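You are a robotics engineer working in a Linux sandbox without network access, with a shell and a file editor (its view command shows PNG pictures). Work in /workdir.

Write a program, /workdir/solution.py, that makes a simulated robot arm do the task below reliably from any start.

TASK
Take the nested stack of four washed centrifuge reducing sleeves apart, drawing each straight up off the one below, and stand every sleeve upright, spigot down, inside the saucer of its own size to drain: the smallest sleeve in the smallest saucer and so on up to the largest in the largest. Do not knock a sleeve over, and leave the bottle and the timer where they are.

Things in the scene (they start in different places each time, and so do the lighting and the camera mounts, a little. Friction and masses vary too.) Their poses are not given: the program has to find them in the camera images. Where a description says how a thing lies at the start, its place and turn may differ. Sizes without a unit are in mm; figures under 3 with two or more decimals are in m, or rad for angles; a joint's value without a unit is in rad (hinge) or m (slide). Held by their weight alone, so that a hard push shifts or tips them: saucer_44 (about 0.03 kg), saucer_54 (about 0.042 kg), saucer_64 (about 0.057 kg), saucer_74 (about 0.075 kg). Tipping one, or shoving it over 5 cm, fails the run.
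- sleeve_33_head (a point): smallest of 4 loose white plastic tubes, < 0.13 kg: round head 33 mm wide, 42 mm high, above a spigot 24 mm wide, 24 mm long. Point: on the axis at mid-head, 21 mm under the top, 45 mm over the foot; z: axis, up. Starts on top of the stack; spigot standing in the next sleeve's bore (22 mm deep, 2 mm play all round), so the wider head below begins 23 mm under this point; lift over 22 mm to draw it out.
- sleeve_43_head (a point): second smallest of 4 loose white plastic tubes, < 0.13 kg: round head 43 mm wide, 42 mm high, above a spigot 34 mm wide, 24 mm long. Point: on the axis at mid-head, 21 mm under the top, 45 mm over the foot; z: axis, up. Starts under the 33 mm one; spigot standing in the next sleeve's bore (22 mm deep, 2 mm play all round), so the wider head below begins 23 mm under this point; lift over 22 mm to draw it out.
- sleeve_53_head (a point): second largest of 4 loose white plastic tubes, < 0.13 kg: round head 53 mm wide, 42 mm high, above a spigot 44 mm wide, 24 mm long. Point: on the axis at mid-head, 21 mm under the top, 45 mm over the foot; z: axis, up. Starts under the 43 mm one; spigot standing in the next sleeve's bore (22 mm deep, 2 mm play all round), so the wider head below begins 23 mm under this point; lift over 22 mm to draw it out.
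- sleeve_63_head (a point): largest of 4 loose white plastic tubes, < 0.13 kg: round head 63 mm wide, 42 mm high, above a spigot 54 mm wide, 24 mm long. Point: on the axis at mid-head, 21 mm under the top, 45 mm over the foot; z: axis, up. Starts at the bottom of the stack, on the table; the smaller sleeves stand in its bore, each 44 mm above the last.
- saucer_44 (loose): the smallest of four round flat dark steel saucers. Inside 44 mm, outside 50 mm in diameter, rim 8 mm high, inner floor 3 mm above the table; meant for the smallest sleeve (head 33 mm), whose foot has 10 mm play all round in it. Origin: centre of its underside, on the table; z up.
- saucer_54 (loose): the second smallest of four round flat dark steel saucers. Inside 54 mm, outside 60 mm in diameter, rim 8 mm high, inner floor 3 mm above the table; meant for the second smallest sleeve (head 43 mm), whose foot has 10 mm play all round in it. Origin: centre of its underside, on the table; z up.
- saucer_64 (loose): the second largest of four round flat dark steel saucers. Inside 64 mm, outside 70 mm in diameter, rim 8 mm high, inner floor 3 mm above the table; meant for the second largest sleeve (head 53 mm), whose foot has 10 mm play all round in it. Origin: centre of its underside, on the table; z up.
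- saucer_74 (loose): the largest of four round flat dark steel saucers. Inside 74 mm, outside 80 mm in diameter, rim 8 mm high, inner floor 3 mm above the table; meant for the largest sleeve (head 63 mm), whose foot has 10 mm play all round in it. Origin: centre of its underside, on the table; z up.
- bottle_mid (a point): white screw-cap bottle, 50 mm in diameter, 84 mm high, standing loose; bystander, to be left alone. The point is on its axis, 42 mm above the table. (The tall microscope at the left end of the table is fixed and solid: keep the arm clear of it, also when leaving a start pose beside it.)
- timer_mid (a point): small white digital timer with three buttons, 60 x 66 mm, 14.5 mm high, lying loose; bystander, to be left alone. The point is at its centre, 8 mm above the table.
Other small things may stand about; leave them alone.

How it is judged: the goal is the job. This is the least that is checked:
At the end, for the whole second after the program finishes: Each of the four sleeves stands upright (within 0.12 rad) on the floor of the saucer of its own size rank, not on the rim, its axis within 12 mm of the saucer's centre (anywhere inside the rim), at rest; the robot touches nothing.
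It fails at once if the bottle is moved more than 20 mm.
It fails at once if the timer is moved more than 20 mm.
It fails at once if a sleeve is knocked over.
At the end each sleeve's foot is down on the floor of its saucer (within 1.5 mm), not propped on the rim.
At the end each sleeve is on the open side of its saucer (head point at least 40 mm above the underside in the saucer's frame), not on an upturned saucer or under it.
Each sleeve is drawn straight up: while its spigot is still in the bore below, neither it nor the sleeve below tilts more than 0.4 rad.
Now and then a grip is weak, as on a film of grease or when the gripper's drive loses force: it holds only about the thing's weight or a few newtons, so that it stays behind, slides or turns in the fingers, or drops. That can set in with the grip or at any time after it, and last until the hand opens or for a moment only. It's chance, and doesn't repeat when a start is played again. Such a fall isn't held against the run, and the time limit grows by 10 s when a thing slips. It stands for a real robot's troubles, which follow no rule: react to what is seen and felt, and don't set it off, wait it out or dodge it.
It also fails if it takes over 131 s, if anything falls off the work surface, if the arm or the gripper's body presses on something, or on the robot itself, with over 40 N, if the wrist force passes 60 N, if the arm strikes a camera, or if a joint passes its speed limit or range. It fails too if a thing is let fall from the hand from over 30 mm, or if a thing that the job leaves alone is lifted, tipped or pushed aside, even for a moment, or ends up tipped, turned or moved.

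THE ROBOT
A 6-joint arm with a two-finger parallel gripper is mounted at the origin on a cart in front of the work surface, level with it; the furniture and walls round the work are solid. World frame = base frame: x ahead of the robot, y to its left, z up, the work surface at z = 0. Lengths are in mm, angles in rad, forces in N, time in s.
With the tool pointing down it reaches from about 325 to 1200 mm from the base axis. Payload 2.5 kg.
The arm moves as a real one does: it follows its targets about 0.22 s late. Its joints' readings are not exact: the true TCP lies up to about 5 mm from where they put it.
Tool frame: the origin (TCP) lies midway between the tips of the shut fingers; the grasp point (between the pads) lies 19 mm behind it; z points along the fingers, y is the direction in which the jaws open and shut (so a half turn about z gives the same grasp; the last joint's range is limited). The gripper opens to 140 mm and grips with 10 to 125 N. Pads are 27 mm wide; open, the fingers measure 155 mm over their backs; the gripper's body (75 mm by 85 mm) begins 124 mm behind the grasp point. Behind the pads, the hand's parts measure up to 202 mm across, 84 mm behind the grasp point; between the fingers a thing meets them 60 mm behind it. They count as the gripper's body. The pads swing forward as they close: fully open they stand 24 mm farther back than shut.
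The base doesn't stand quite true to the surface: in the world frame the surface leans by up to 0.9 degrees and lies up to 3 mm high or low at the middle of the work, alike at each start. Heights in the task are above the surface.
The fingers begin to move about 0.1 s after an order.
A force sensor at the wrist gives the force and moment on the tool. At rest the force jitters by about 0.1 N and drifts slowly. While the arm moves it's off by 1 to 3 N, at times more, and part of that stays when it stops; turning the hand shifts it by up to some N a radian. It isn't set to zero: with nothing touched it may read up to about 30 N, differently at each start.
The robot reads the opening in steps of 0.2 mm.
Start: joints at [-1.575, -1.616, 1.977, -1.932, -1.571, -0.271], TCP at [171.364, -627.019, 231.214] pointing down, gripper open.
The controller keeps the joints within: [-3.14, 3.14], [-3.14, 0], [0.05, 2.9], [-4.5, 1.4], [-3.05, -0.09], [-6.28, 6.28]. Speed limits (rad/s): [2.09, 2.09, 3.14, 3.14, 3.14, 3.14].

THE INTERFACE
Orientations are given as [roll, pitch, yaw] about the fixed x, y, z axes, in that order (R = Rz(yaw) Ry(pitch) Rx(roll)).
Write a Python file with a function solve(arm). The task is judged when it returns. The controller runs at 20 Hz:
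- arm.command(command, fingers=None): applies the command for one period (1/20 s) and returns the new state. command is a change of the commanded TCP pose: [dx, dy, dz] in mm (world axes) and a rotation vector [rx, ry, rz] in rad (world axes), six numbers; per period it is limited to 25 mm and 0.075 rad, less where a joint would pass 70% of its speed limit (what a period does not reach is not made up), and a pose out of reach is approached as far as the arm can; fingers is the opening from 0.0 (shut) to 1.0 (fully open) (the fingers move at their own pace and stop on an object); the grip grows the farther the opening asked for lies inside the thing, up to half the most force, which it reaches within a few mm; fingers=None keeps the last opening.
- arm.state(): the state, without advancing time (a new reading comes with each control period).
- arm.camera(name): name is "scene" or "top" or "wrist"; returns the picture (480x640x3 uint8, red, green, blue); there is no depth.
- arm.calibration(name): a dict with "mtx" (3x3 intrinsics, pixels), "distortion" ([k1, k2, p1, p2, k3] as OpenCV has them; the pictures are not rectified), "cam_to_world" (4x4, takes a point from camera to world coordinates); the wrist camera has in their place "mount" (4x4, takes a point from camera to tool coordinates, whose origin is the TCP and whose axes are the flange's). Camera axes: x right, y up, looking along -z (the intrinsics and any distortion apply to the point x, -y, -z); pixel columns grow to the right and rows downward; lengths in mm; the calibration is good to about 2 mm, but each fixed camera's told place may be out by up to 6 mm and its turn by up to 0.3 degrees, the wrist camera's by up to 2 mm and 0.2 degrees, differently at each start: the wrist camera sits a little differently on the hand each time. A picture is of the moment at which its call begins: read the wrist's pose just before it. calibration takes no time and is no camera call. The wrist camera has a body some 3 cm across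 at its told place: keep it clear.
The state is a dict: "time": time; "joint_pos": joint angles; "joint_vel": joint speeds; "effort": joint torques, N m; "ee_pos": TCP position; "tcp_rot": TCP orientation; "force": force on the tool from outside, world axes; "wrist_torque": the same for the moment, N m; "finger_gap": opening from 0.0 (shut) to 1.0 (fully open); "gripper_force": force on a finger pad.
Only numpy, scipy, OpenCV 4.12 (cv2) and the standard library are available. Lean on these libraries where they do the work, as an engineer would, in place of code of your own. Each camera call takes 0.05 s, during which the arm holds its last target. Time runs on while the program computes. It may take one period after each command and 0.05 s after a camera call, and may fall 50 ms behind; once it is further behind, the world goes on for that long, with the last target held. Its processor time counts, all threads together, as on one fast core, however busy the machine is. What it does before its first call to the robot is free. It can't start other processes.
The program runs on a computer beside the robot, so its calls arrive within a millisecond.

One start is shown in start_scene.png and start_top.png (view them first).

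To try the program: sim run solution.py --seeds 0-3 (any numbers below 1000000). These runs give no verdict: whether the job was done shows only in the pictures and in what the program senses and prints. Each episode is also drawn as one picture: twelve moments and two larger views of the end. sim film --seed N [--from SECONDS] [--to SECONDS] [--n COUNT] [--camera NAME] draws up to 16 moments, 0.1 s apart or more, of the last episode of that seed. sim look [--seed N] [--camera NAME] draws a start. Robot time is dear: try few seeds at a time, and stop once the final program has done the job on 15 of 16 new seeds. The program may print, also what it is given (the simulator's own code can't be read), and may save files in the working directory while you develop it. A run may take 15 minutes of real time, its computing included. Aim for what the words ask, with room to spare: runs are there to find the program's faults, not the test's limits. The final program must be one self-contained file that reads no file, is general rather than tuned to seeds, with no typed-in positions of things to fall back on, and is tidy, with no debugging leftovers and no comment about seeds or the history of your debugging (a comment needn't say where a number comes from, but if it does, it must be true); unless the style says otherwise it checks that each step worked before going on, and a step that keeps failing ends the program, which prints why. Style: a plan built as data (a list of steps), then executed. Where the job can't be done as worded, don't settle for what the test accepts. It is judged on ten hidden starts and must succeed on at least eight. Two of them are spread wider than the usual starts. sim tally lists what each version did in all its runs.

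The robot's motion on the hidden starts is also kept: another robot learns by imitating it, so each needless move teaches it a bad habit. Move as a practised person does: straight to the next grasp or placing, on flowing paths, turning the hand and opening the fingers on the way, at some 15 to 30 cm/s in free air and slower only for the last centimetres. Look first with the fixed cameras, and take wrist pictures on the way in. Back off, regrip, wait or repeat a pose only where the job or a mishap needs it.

View /workdir/start_scene.png

View /workdir/start_top.png

```bash
cd /workdir; ls -la; sim --help; sim run --help; sim look --help; nproc; python3 -V
```

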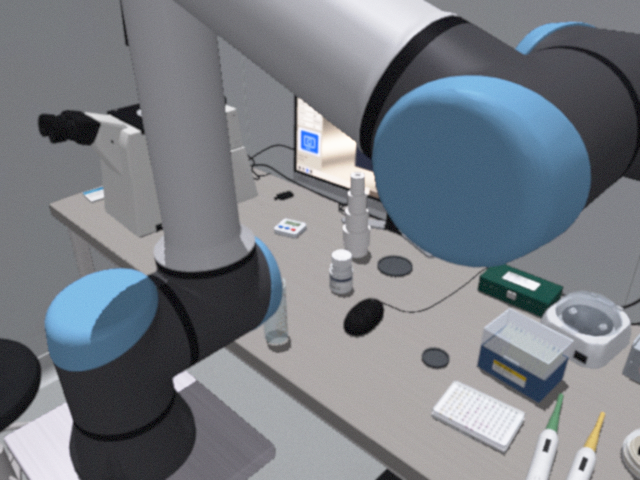

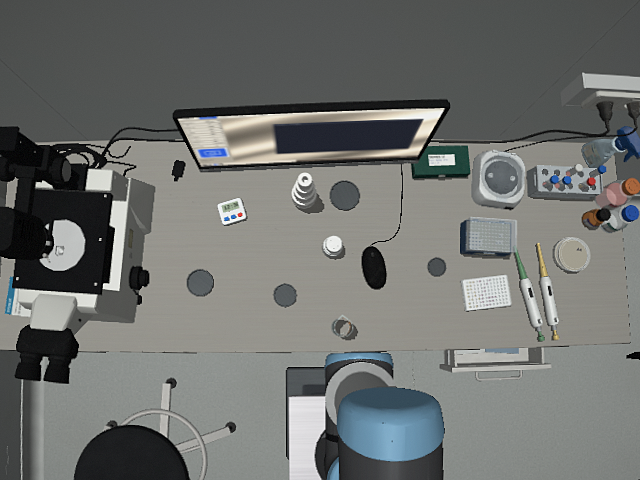

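```text
total 900
drwxr-xr-x  3 agent agent   4096 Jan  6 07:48 .
drwxr-xr-x 23 root  root    4096 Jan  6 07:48 ..
drwxr-xr-x  2 agent agent   4096 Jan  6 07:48 pics
-rw-r--r--  1 agent agent 493613 Jan  1  1970 start_scene.png
-rw-r--r--  1 agent agent 411812 Jan  1  1970 start_top.png
usage: sim [-h] {run,look,film,tally} ...

positional arguments:
  {run,look,film,tally}

options:
  -h, --help            show this help message and exit
usage: sim run [-h] [--seeds SEEDS] [--film] program

positional arguments:
  program

options:
  -h, --help     show this help message and exit
  --seeds SEEDS
  --film
usage: sim look [-h] [--seed SEED] [--camera CAMERA]

options:
  -h, --help       show this help message and exit
  --seed SEED
  --camera CAMERA
4
Python 3.13.15
```

```bash
cd /workdir; for s in 0 1 2 3; do sim look --seed $s --camera top; done; sim look --seed 0 --camera wrist; sim look --seed 1; ls pics; sim tally
```

```text
picture: /workdir/pics/look_1.png
picture: /workdir/pics/look_2.png
picture: /workdir/pics/look_3.png
picture: /workdir/pics/look_4.png
picture: /workdir/pics/look_5.png
picture: /workdir/pics/look_6.png
look_1.png
look_2.png
look_3.png
look_4.png
look_5.png
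look_6.png
no runs yet
```

View /workdir/pics/look_1.png

View /workdir/pics/look_2.png

View /workdir/pics/look_3.png

View /workdir/pics/look_4.png

View /workdir/pics/look_5.png

View /workdir/pics/look_6.png

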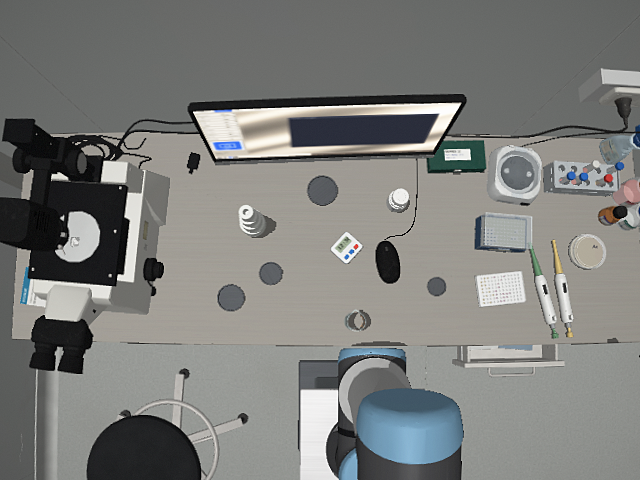

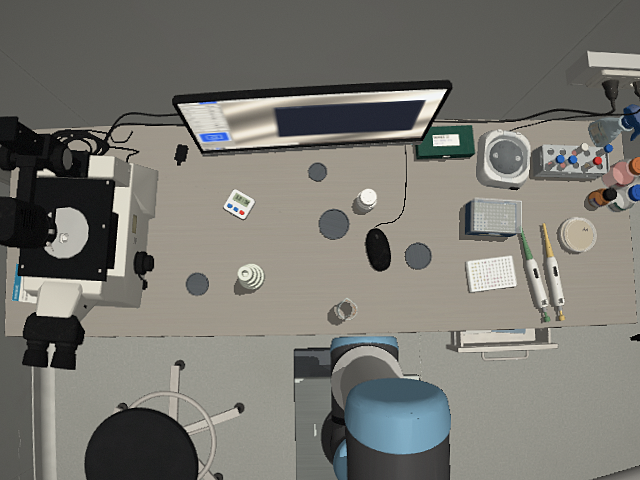

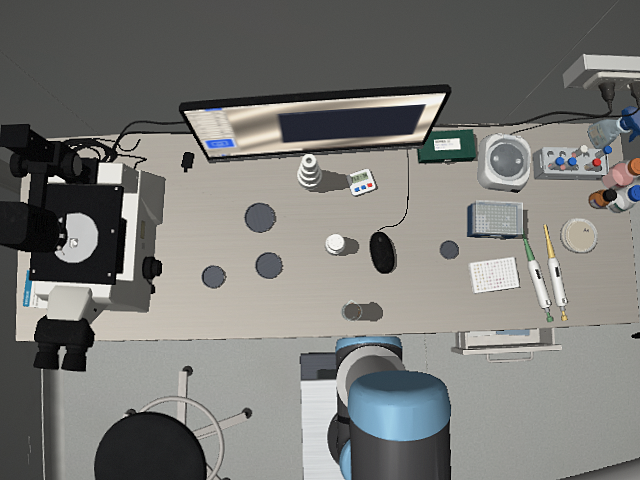

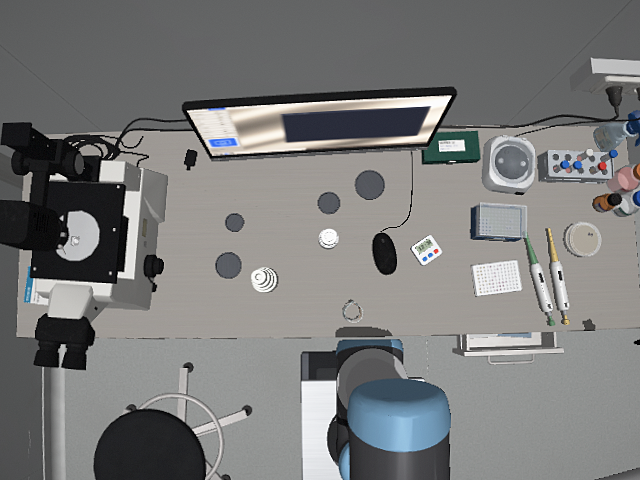

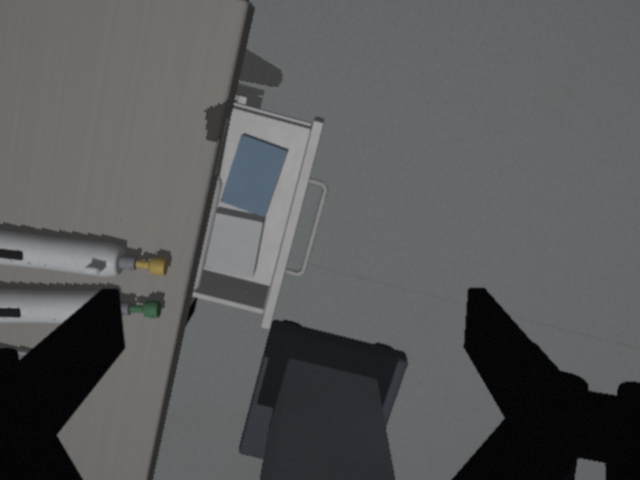

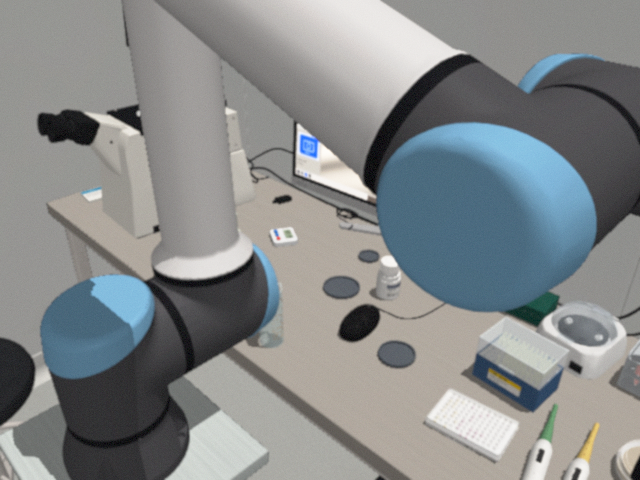

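```bash
cd /workdir; mkdir -p data; cat > probe.py <<'E'
import numpy as np, pickle, glob, time
def solve(arm):
    np.set_printoptions(precision=3,suppress=True,linewidth=150)
    s=arm.state()
    d=dict(state=s,cal={n:arm.calibration(n) for n in('top','scene','wrist')},img={n:arm.camera(n) for n in('top','scene','wrist')})
    print(s)
    print(d['cal'])
    pickle.dump(d,open('data/p_%d.pkl'%(time.time()*1000),'wb'))
E
sim run probe.py --seeds 0-1; ls data pics
```

```text
seed 0: ran (1.45 s)
  peaks (forces smoothed over 0.04 s; joint_speed as a share of its limit): {'wrist_N': 0.06, 'joint_speed': 0.0}
  printed:
    {'time': 0.0, 'joint_pos': array([-1.575, -1.616,  1.977, -1.932, -1.571, -0.271]), 'joint_vel': array([ 0.001, -0.   , -0.001, -0.001, -0.001,  0.   ]), 'effort': array([  0.399, -40.522, -44.517,  -4.269,   0.006,   0.014]), 'ee_pos': array([ 171.363, -627.016,  231.212]), 'tcp_rot': array([ 3.142,  0.   , -1.304]), 'force': array([  4.405,   8.536, -14.303]), 'wrist_torque': array([ 0.291, -0.012,  0.083]), 'gripper_force': 0.0, 'finger_gap': 0.9993785714285714}
    {'top': {'mtx': array([[555.138,   0.   , 311.935],
           [  0.   , 555.138, 239.47 ],
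           [  0.   ,   0.   ,   1.   ]]), 'distortion': array([-0.14,  0.  ,  0.  ,  0.  ,  0.  ]), 'cam_to_world': array([[   0.003,    0.991,   -0.134,  341.659],
           [  -1.   ,    0.004,    0.009,  144.704],
           [   0.009,    0.134,    0.991, 1428.242],
           [   0.   ,    0.   ,    0.   ,    1.   ]])}, 'scene': {'mtx': array([[569.57 ,   0.   , 309.739],
           [  0.   , 569.57 , 230.137],
           [  0.   ,   0.   ,   1.   ]]), 'distortion': array([-0.08,  0.  ,  0.  ,  0.  ,  0.  ]), 'cam_to_world': array([[   0.704,    0.367,   -0.608, -229.091],
           [  -0.71 ,    0.332,   -0.621, -634.472],
           [  -0.026,    0.869,    0.494,  710.961],
           [   0.   ,    0.   ,    0.   ,    1.   ]])}, 'wrist': {'mtx': array([[525.999,   0.   , 321.107],
           [  0.   , 525.999, 238.157],
           [  0.   ,   0.   ,   1.   ]]), 'distortion': array([-0.022,  0.   ,  0.   ,  0.   ,  0.   ]), 'mount': array([[  -0.   ,    0.968,    0.252,   85.677],
           [   1.   ,    0.   ,    0.   ,   12.477],
           [  -0.   ,    0.252,   -0.968, -224.958],
           [   0.   ,    0.   ,    0.   ,    1.   ]])}}
seed 1: ran (1.45 s)
  peaks (forces smoothed over 0.04 s; joint_speed as a share of its limit): {'wrist_N': 0.06, 'joint_speed': 0.0}
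  printed:
    {'time': 0.0, 'joint_pos': array([-1.575, -1.616,  1.977, -1.932, -1.571, -0.271]), 'joint_vel': array([-0.   ,  0.   , -0.001, -0.001,  0.002,  0.001]), 'effort': array([  0.407, -40.568, -44.5  ,  -4.264,   0.045,   0.033]), 'ee_pos': array([ 171.365, -627.019,  231.213]), 'tcp_rot': array([ 3.142, -0.   , -1.304]), 'force': array([ 1.29 , -8.089, -3.687]), 'wrist_torque': array([ 0.025, -0.004,  0.027]), 'gripper_force': 0.0, 'finger_gap': 0.9993785714285714}
    {'top': {'mtx': array([[555.138,   0.   , 311.935],
           [  0.   , 555.138, 239.47 ],
           [  0.   ,   0.   ,   1.   ]]), 'distortion': array([-0.14,  0.  ,  0.  ,  0.  ,  0.  ]), 'cam_to_world': array([[  -0.019,    0.994,   -0.11 ,  341.42 ],
           [  -1.   ,   -0.018,    0.014,  133.982],
           [   0.012,    0.11 ,    0.994, 1423.835],
           [   0.   ,    0.   ,    0.   ,    1.   ]])}, 'scene': {'mtx': array([[569.57 ,   0.   , 309.739],
           [  0.   , 569.57 , 230.137],
           [  0.   ,   0.   ,   1.   ]]), 'distortion': array([-0.08,  0.  ,  0.  ,  0.  ,  0.  ]), 'cam_to_world': array([[   0.709,    0.347,   -0.614, -212.911],
           [  -0.705,    0.348,   -0.618, -616.069],
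           [  -0.001,    0.871,    0.492,  713.447],
           [   0.   ,    0.   ,    0.   ,    1.   ]])}, 'wrist': {'mtx': array([[525.999,   0.   , 321.107],
           [  0.   , 525.999, 238.157],
           [  0.   ,   0.   ,   1.   ]]), 'distortion': array([-0.022,  0.   ,  0.   ,  0.   ,  0.   ]), 'mount': array([[  -0.   ,    0.968,    0.252,   85.677],
           [   1.   ,    0.   ,    0.   ,   12.479],
           [  -0.   ,    0.252,   -0.968, -224.957],
           [   0.   ,    0.   ,    0.   ,    1.   ]])}}
2 run
data:
p_1799221830975.pkl
p_1799221831065.pkl

pics:
look_1.png
look_2.png
look_3.png
look_4.png
look_5.png
look_6.png
```

```bash
cd /workdir; rm data/*; cat > probe.py <<'E'
import numpy as np, pickle, glob, time
def solve(arm):
    s=arm.state()
    d=dict(state=s,cal={n:arm.calibration(n) for n in('top','scene','wrist')},img={n:arm.camera(n) for n in('top','scene','wrist')})
    n='data/p_%d.pkl'%(time.time()*1e6)
    print(n,np.round(s['ee_pos']))
    pickle.dump(d,open(n,'wb'))
E
sim run probe.py --seeds 0-23 > probe.log; grep data/ probe.log; python3 -c "import cv2,scipy,numpy;print(cv2.__version__)"; python3 -c "import matplotlib"; python3 -c "import mujoco"
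```

```text
    data/p_1799221843571871.pkl [ 171. -627.  231.]
    data/p_1799221843429765.pkl [ 171. -627.  231.]
    data/p_1799221846266391.pkl [ 171. -627.  231.]
    data/p_1799221845675935.pkl [ 171. -627.  231.]
    data/p_1799221854608682.pkl [ 171. -627.  231.]
    data/p_1799221854217866.pkl [ 171. -627.  231.]
    data/p_1799221856152289.pkl [ 171. -627.  231.]
    data/p_1799221857930766.pkl [ 171. -627.  231.]
    data/p_1799221864069176.pkl [ 171. -627.  231.]
    data/p_1799221865490955.pkl [ 171. -627.  231.]
    data/p_1799221865752363.pkl [ 171. -627.  231.]
    data/p_1799221868846348.pkl [ 171. -627.  231.]
    data/p_1799221873680812.pkl [ 171. -627.  231.]
    data/p_1799221875305112.pkl [ 171. -627.  231.]
    data/p_1799221874811126.pkl [ 171. -627.  231.]
    data/p_1799221879680954.pkl [ 171. -627.  231.]
    data/p_1799221883369109.pkl [ 171. -627.  231.]
    data/p_1799221884247554.pkl [ 171. -627.  231.]
    data/p_1799221883922080.pkl [ 171. -627.  231.]
    data/p_1799221890917574.pkl [ 171. -627.  231.]
    data/p_1799221893213349.pkl [ 171. -627.  231.]
    data/p_1799221893648515.pkl [ 171. -627.  231.]
    data/p_1799221895072779.pkl [ 171. -627.  231.]
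    data/p_1799221899742505.pkl [ 171. -627.  231.]
4.12.0
Traceback (most recent call last):
  File "<string>", line 1, in <module>
    import matplotlib
ModuleNotFoundError: No module named 'matplotlib'
```

```bash
cd /workdir; i=0; for f in $(grep -o 'data/p_[0-9]*.pkl' probe.log); do mv $f data/s$i.pkl; i=$((i+1)); done
cat > mont.py <<'E'
import pickle,cv2,numpy as np
for k in range(2):
    T=[]
    for i in range(12*k,12*k+12):
        d=pickle.load(open(f'data/s{i}.pkl','rb'))
        im=cv2.resize(d['img']['top'][80:360,130:510,::-1],None,fx=1.4,fy=1.4,interpolation=cv2.INTER_CUBIC)
        cv2.putText(im,str(i),(5,25),0,.8,(0,255,255),2);T.append(im)
    cv2.imwrite(f'pics/m{k}.png',np.vstack([np.hstack(T[r*3:r*3+3]) for r in range(4)]))
E
python3 mont.py
```

View /workdir/pics/m0.png

View /workdir/pics/m1.png

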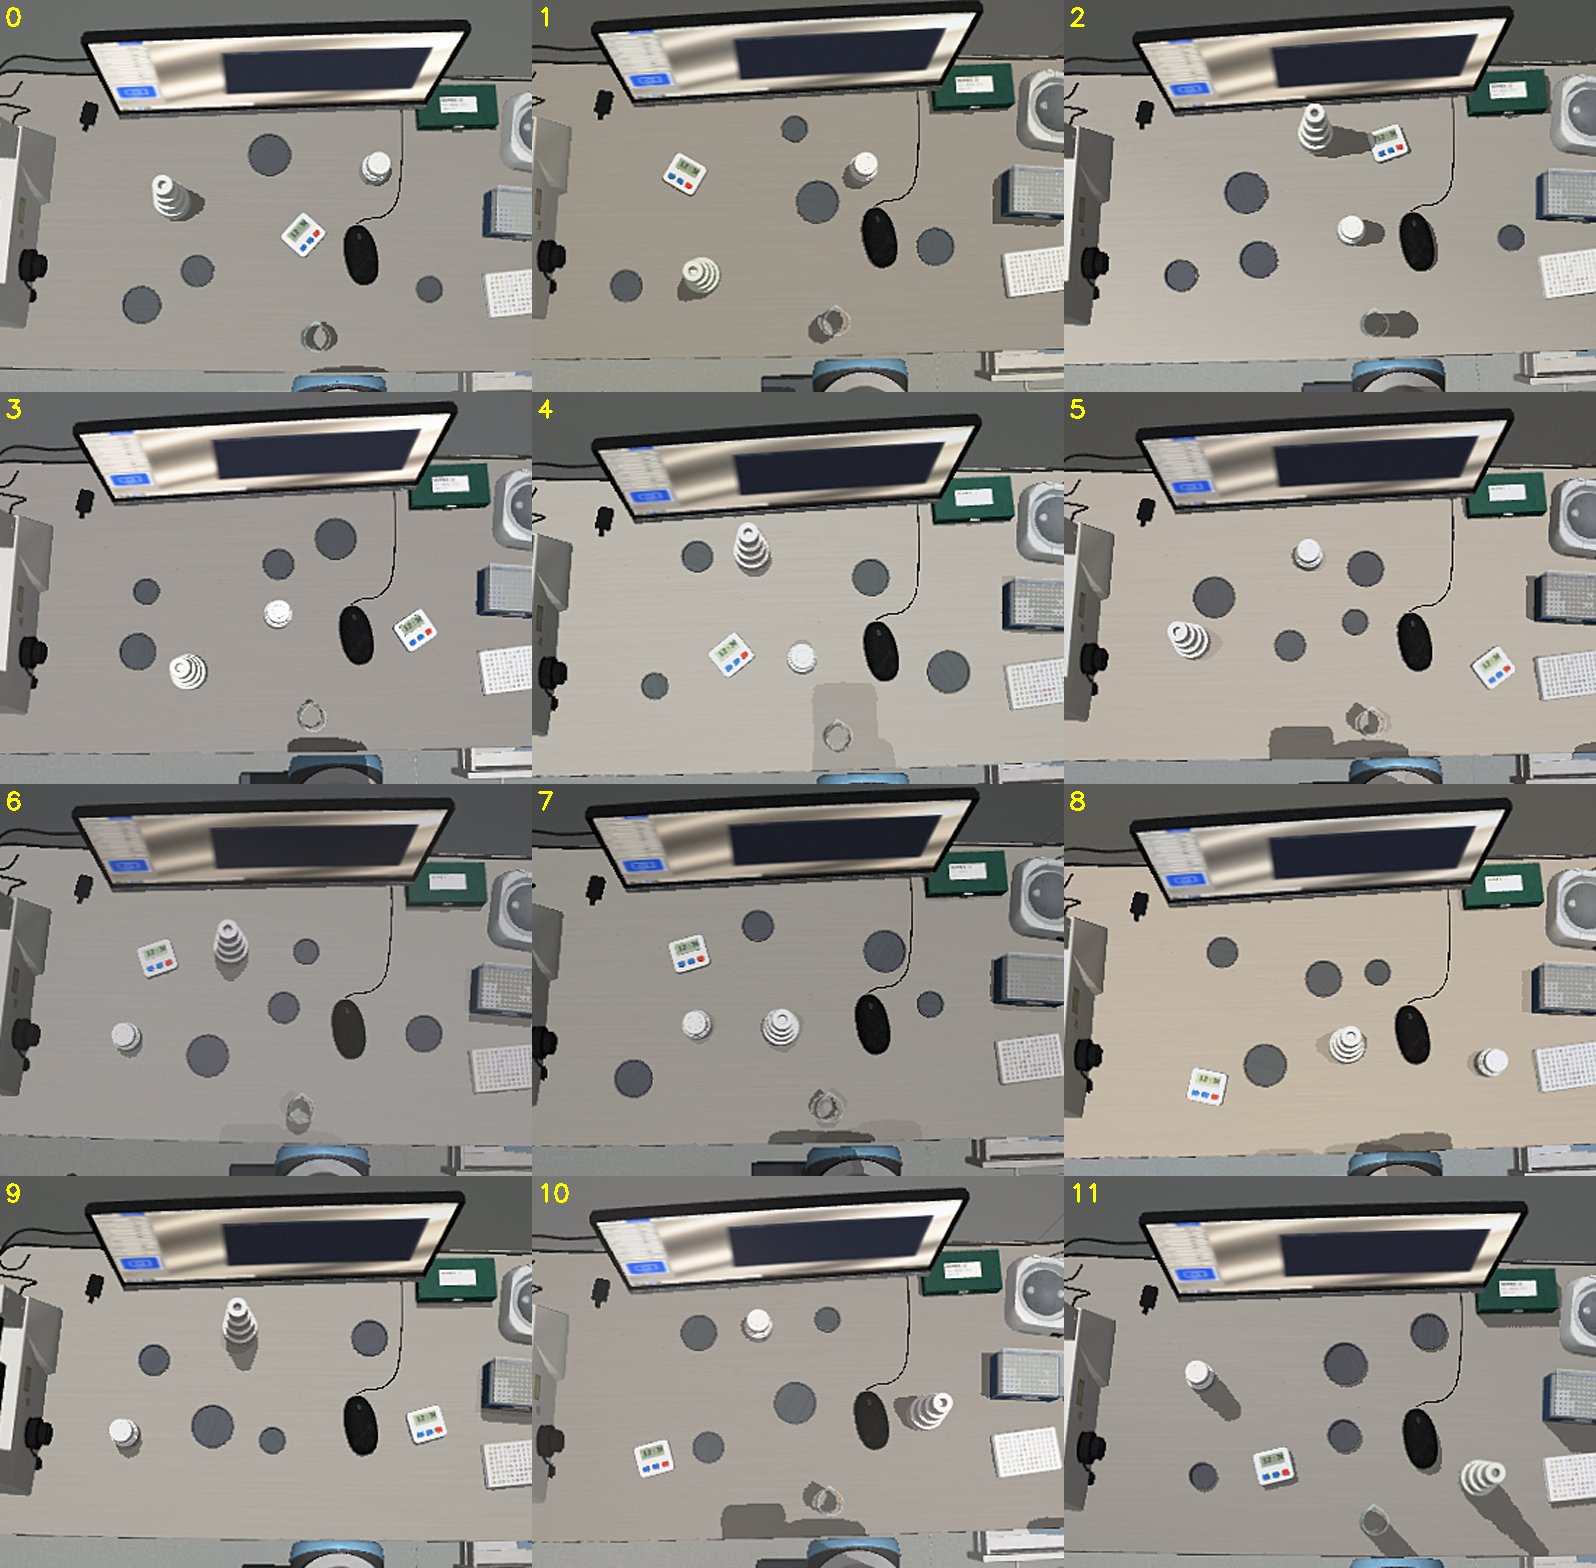

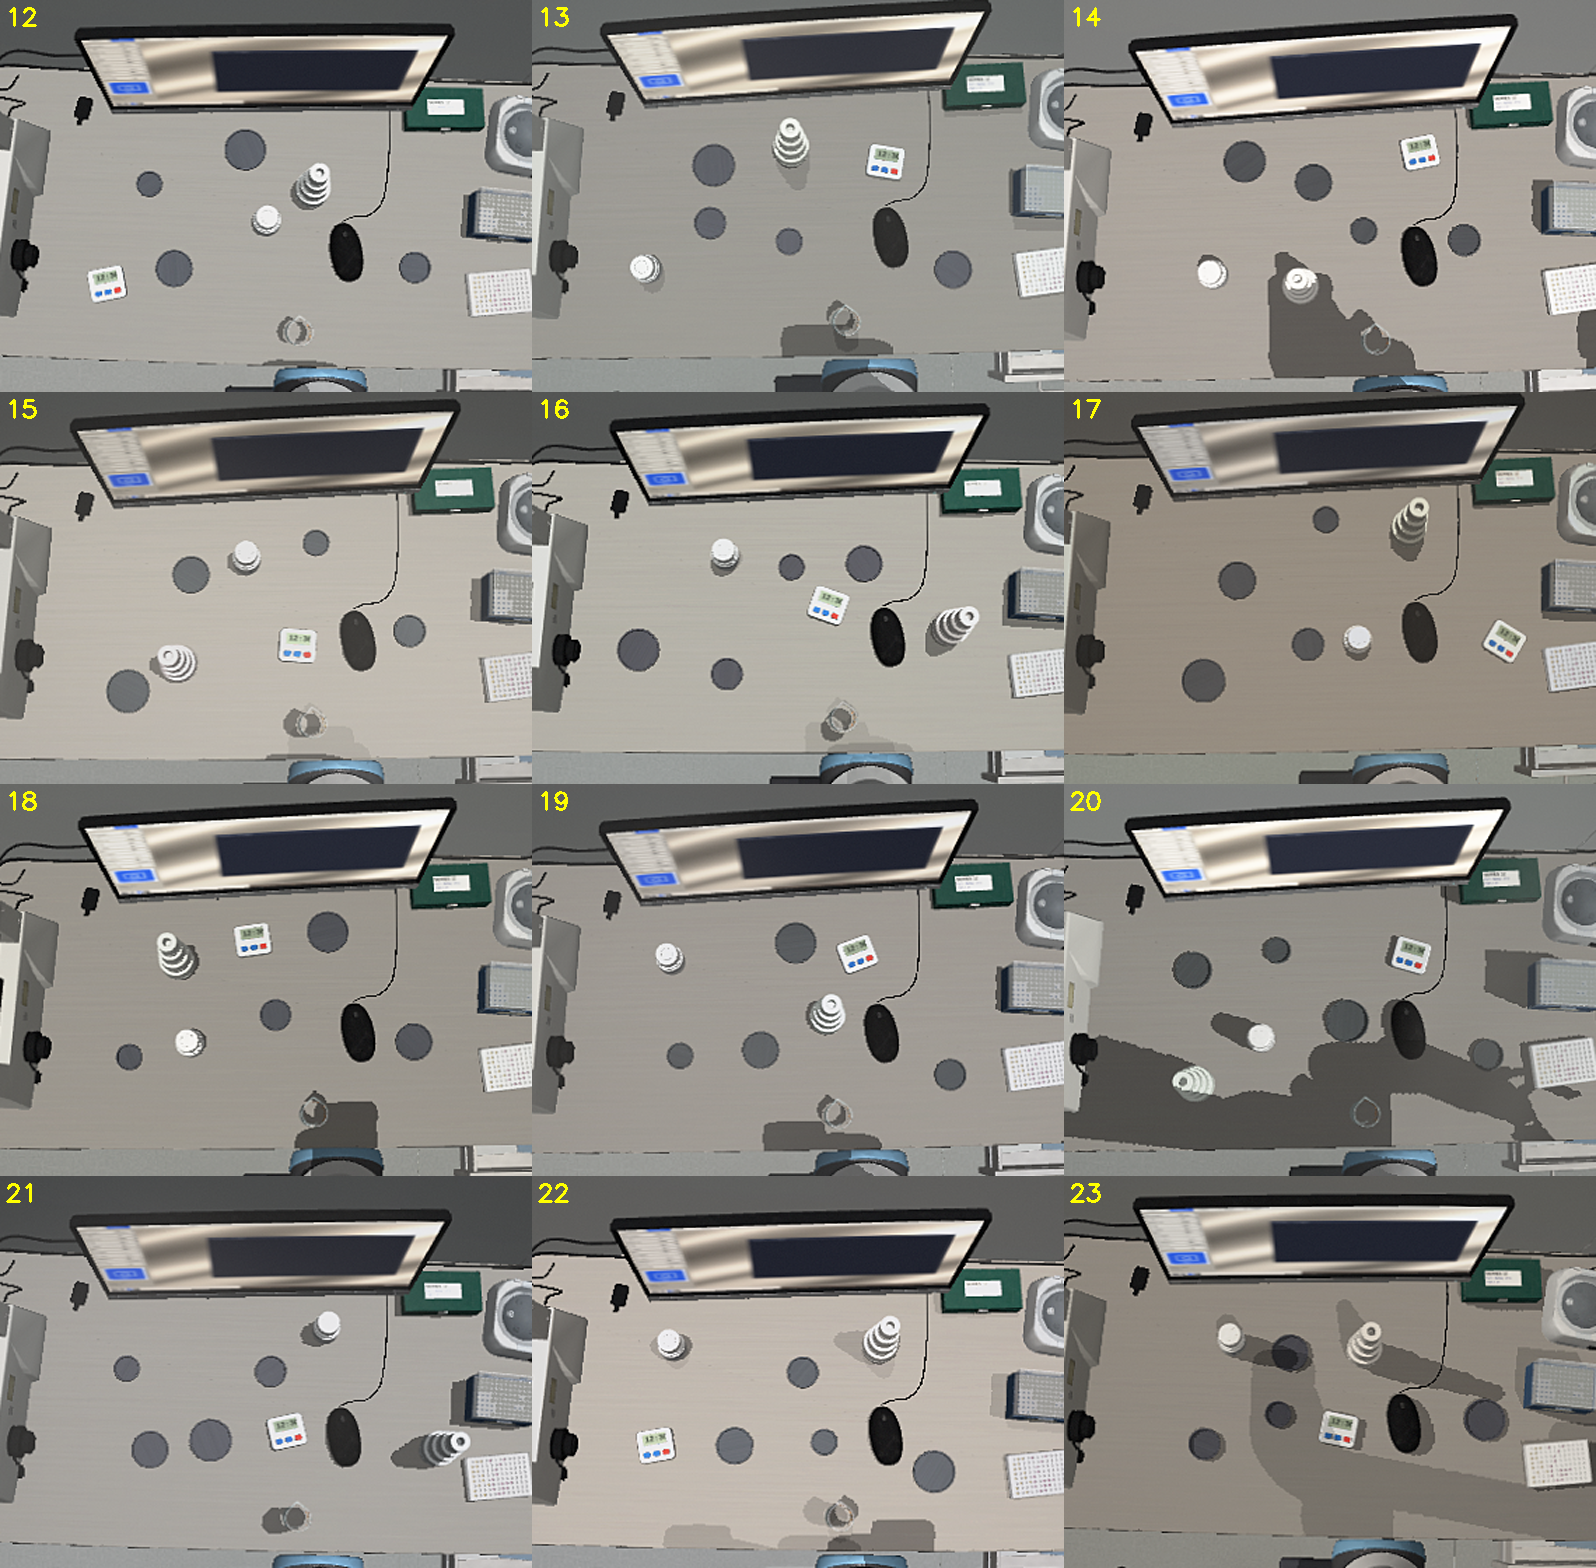

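```bash
cd /workdir; cat > u.py <<'E'
import pickle,cv2,numpy as np
np.set_printoptions(precision=2,suppress=True,linewidth=150)
def load(i): return pickle.load(open(f'data/s{i}.pkl','rb'))
def proj(c,P,T=None):
    T=c['cam_to_world'] if T is None else T
    q=(np.asarray(P,float)-T[:3,3])@T[:3,:3]
    x=q[...,0]/-q[...,2];y=q[...,1]/q[...,2]
    f=1+c['distortion'][0]*(x*x+y*y);K=c['mtx']
    return np.stack([K[0,0]*x*f+K[0,2],K[1,1]*y*f+K[1,2]],-1)
def ray(c,uv):
    n=cv2.undistortPoints(np.array([[uv]],float),c['mtx'],c['distortion'])[0,0]
    T=c['cam_to_world'];return T[:3,3],T[:3,:3]@np.array([n[0],-n[1],-1])
def tri(rs):
    A=0;b=0
    for o,d in rs:
        d=d/np.linalg.norm(d);M=np.eye(3)-np.outer(d,d);A=A+M;b=b+M@o
    return np.linalg.solve(A,b)
E
cat > o.py <<'E'
from u import *
d=load(2);c=d['cal']['top']
X,Y=np.meshgrid(np.arange(1000,100,-1.),np.arange(800,-800,-1.),indexing='ij')
uv=proj(c,np.stack([X,Y,0*X],-1)).astype('f4')
im=cv2.remap(d['img']['top'][...,::-1],uv[...,0],uv[...,1],cv2.INTER_CUBIC)
for x in range(200,1000,100): cv2.line(im,(0,1000-x),(1600,1000-x),(0,255,255));cv2.putText(im,str(x),(0,1000-x),0,.5,(0,0,255))
for y in range(-700,800,100): cv2.line(im,(800-y,0),(800-y,900),(0,255,255));cv2.putText(im,str(y),(800-y,15),0,.5,(0,0,255))
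cv2.imwrite('pics/o.png',im)
T=[load(i)['img']['scene'][...,::-1] for i in (2,11,20,23)]
cv2.imwrite('pics/sc.png',np.vstack([np.hstack(T[:2]),np.hstack(T[2:])]))
E
python3 o.py
```

View /workdir/pics/o.png

View /workdir/pics/sc.png

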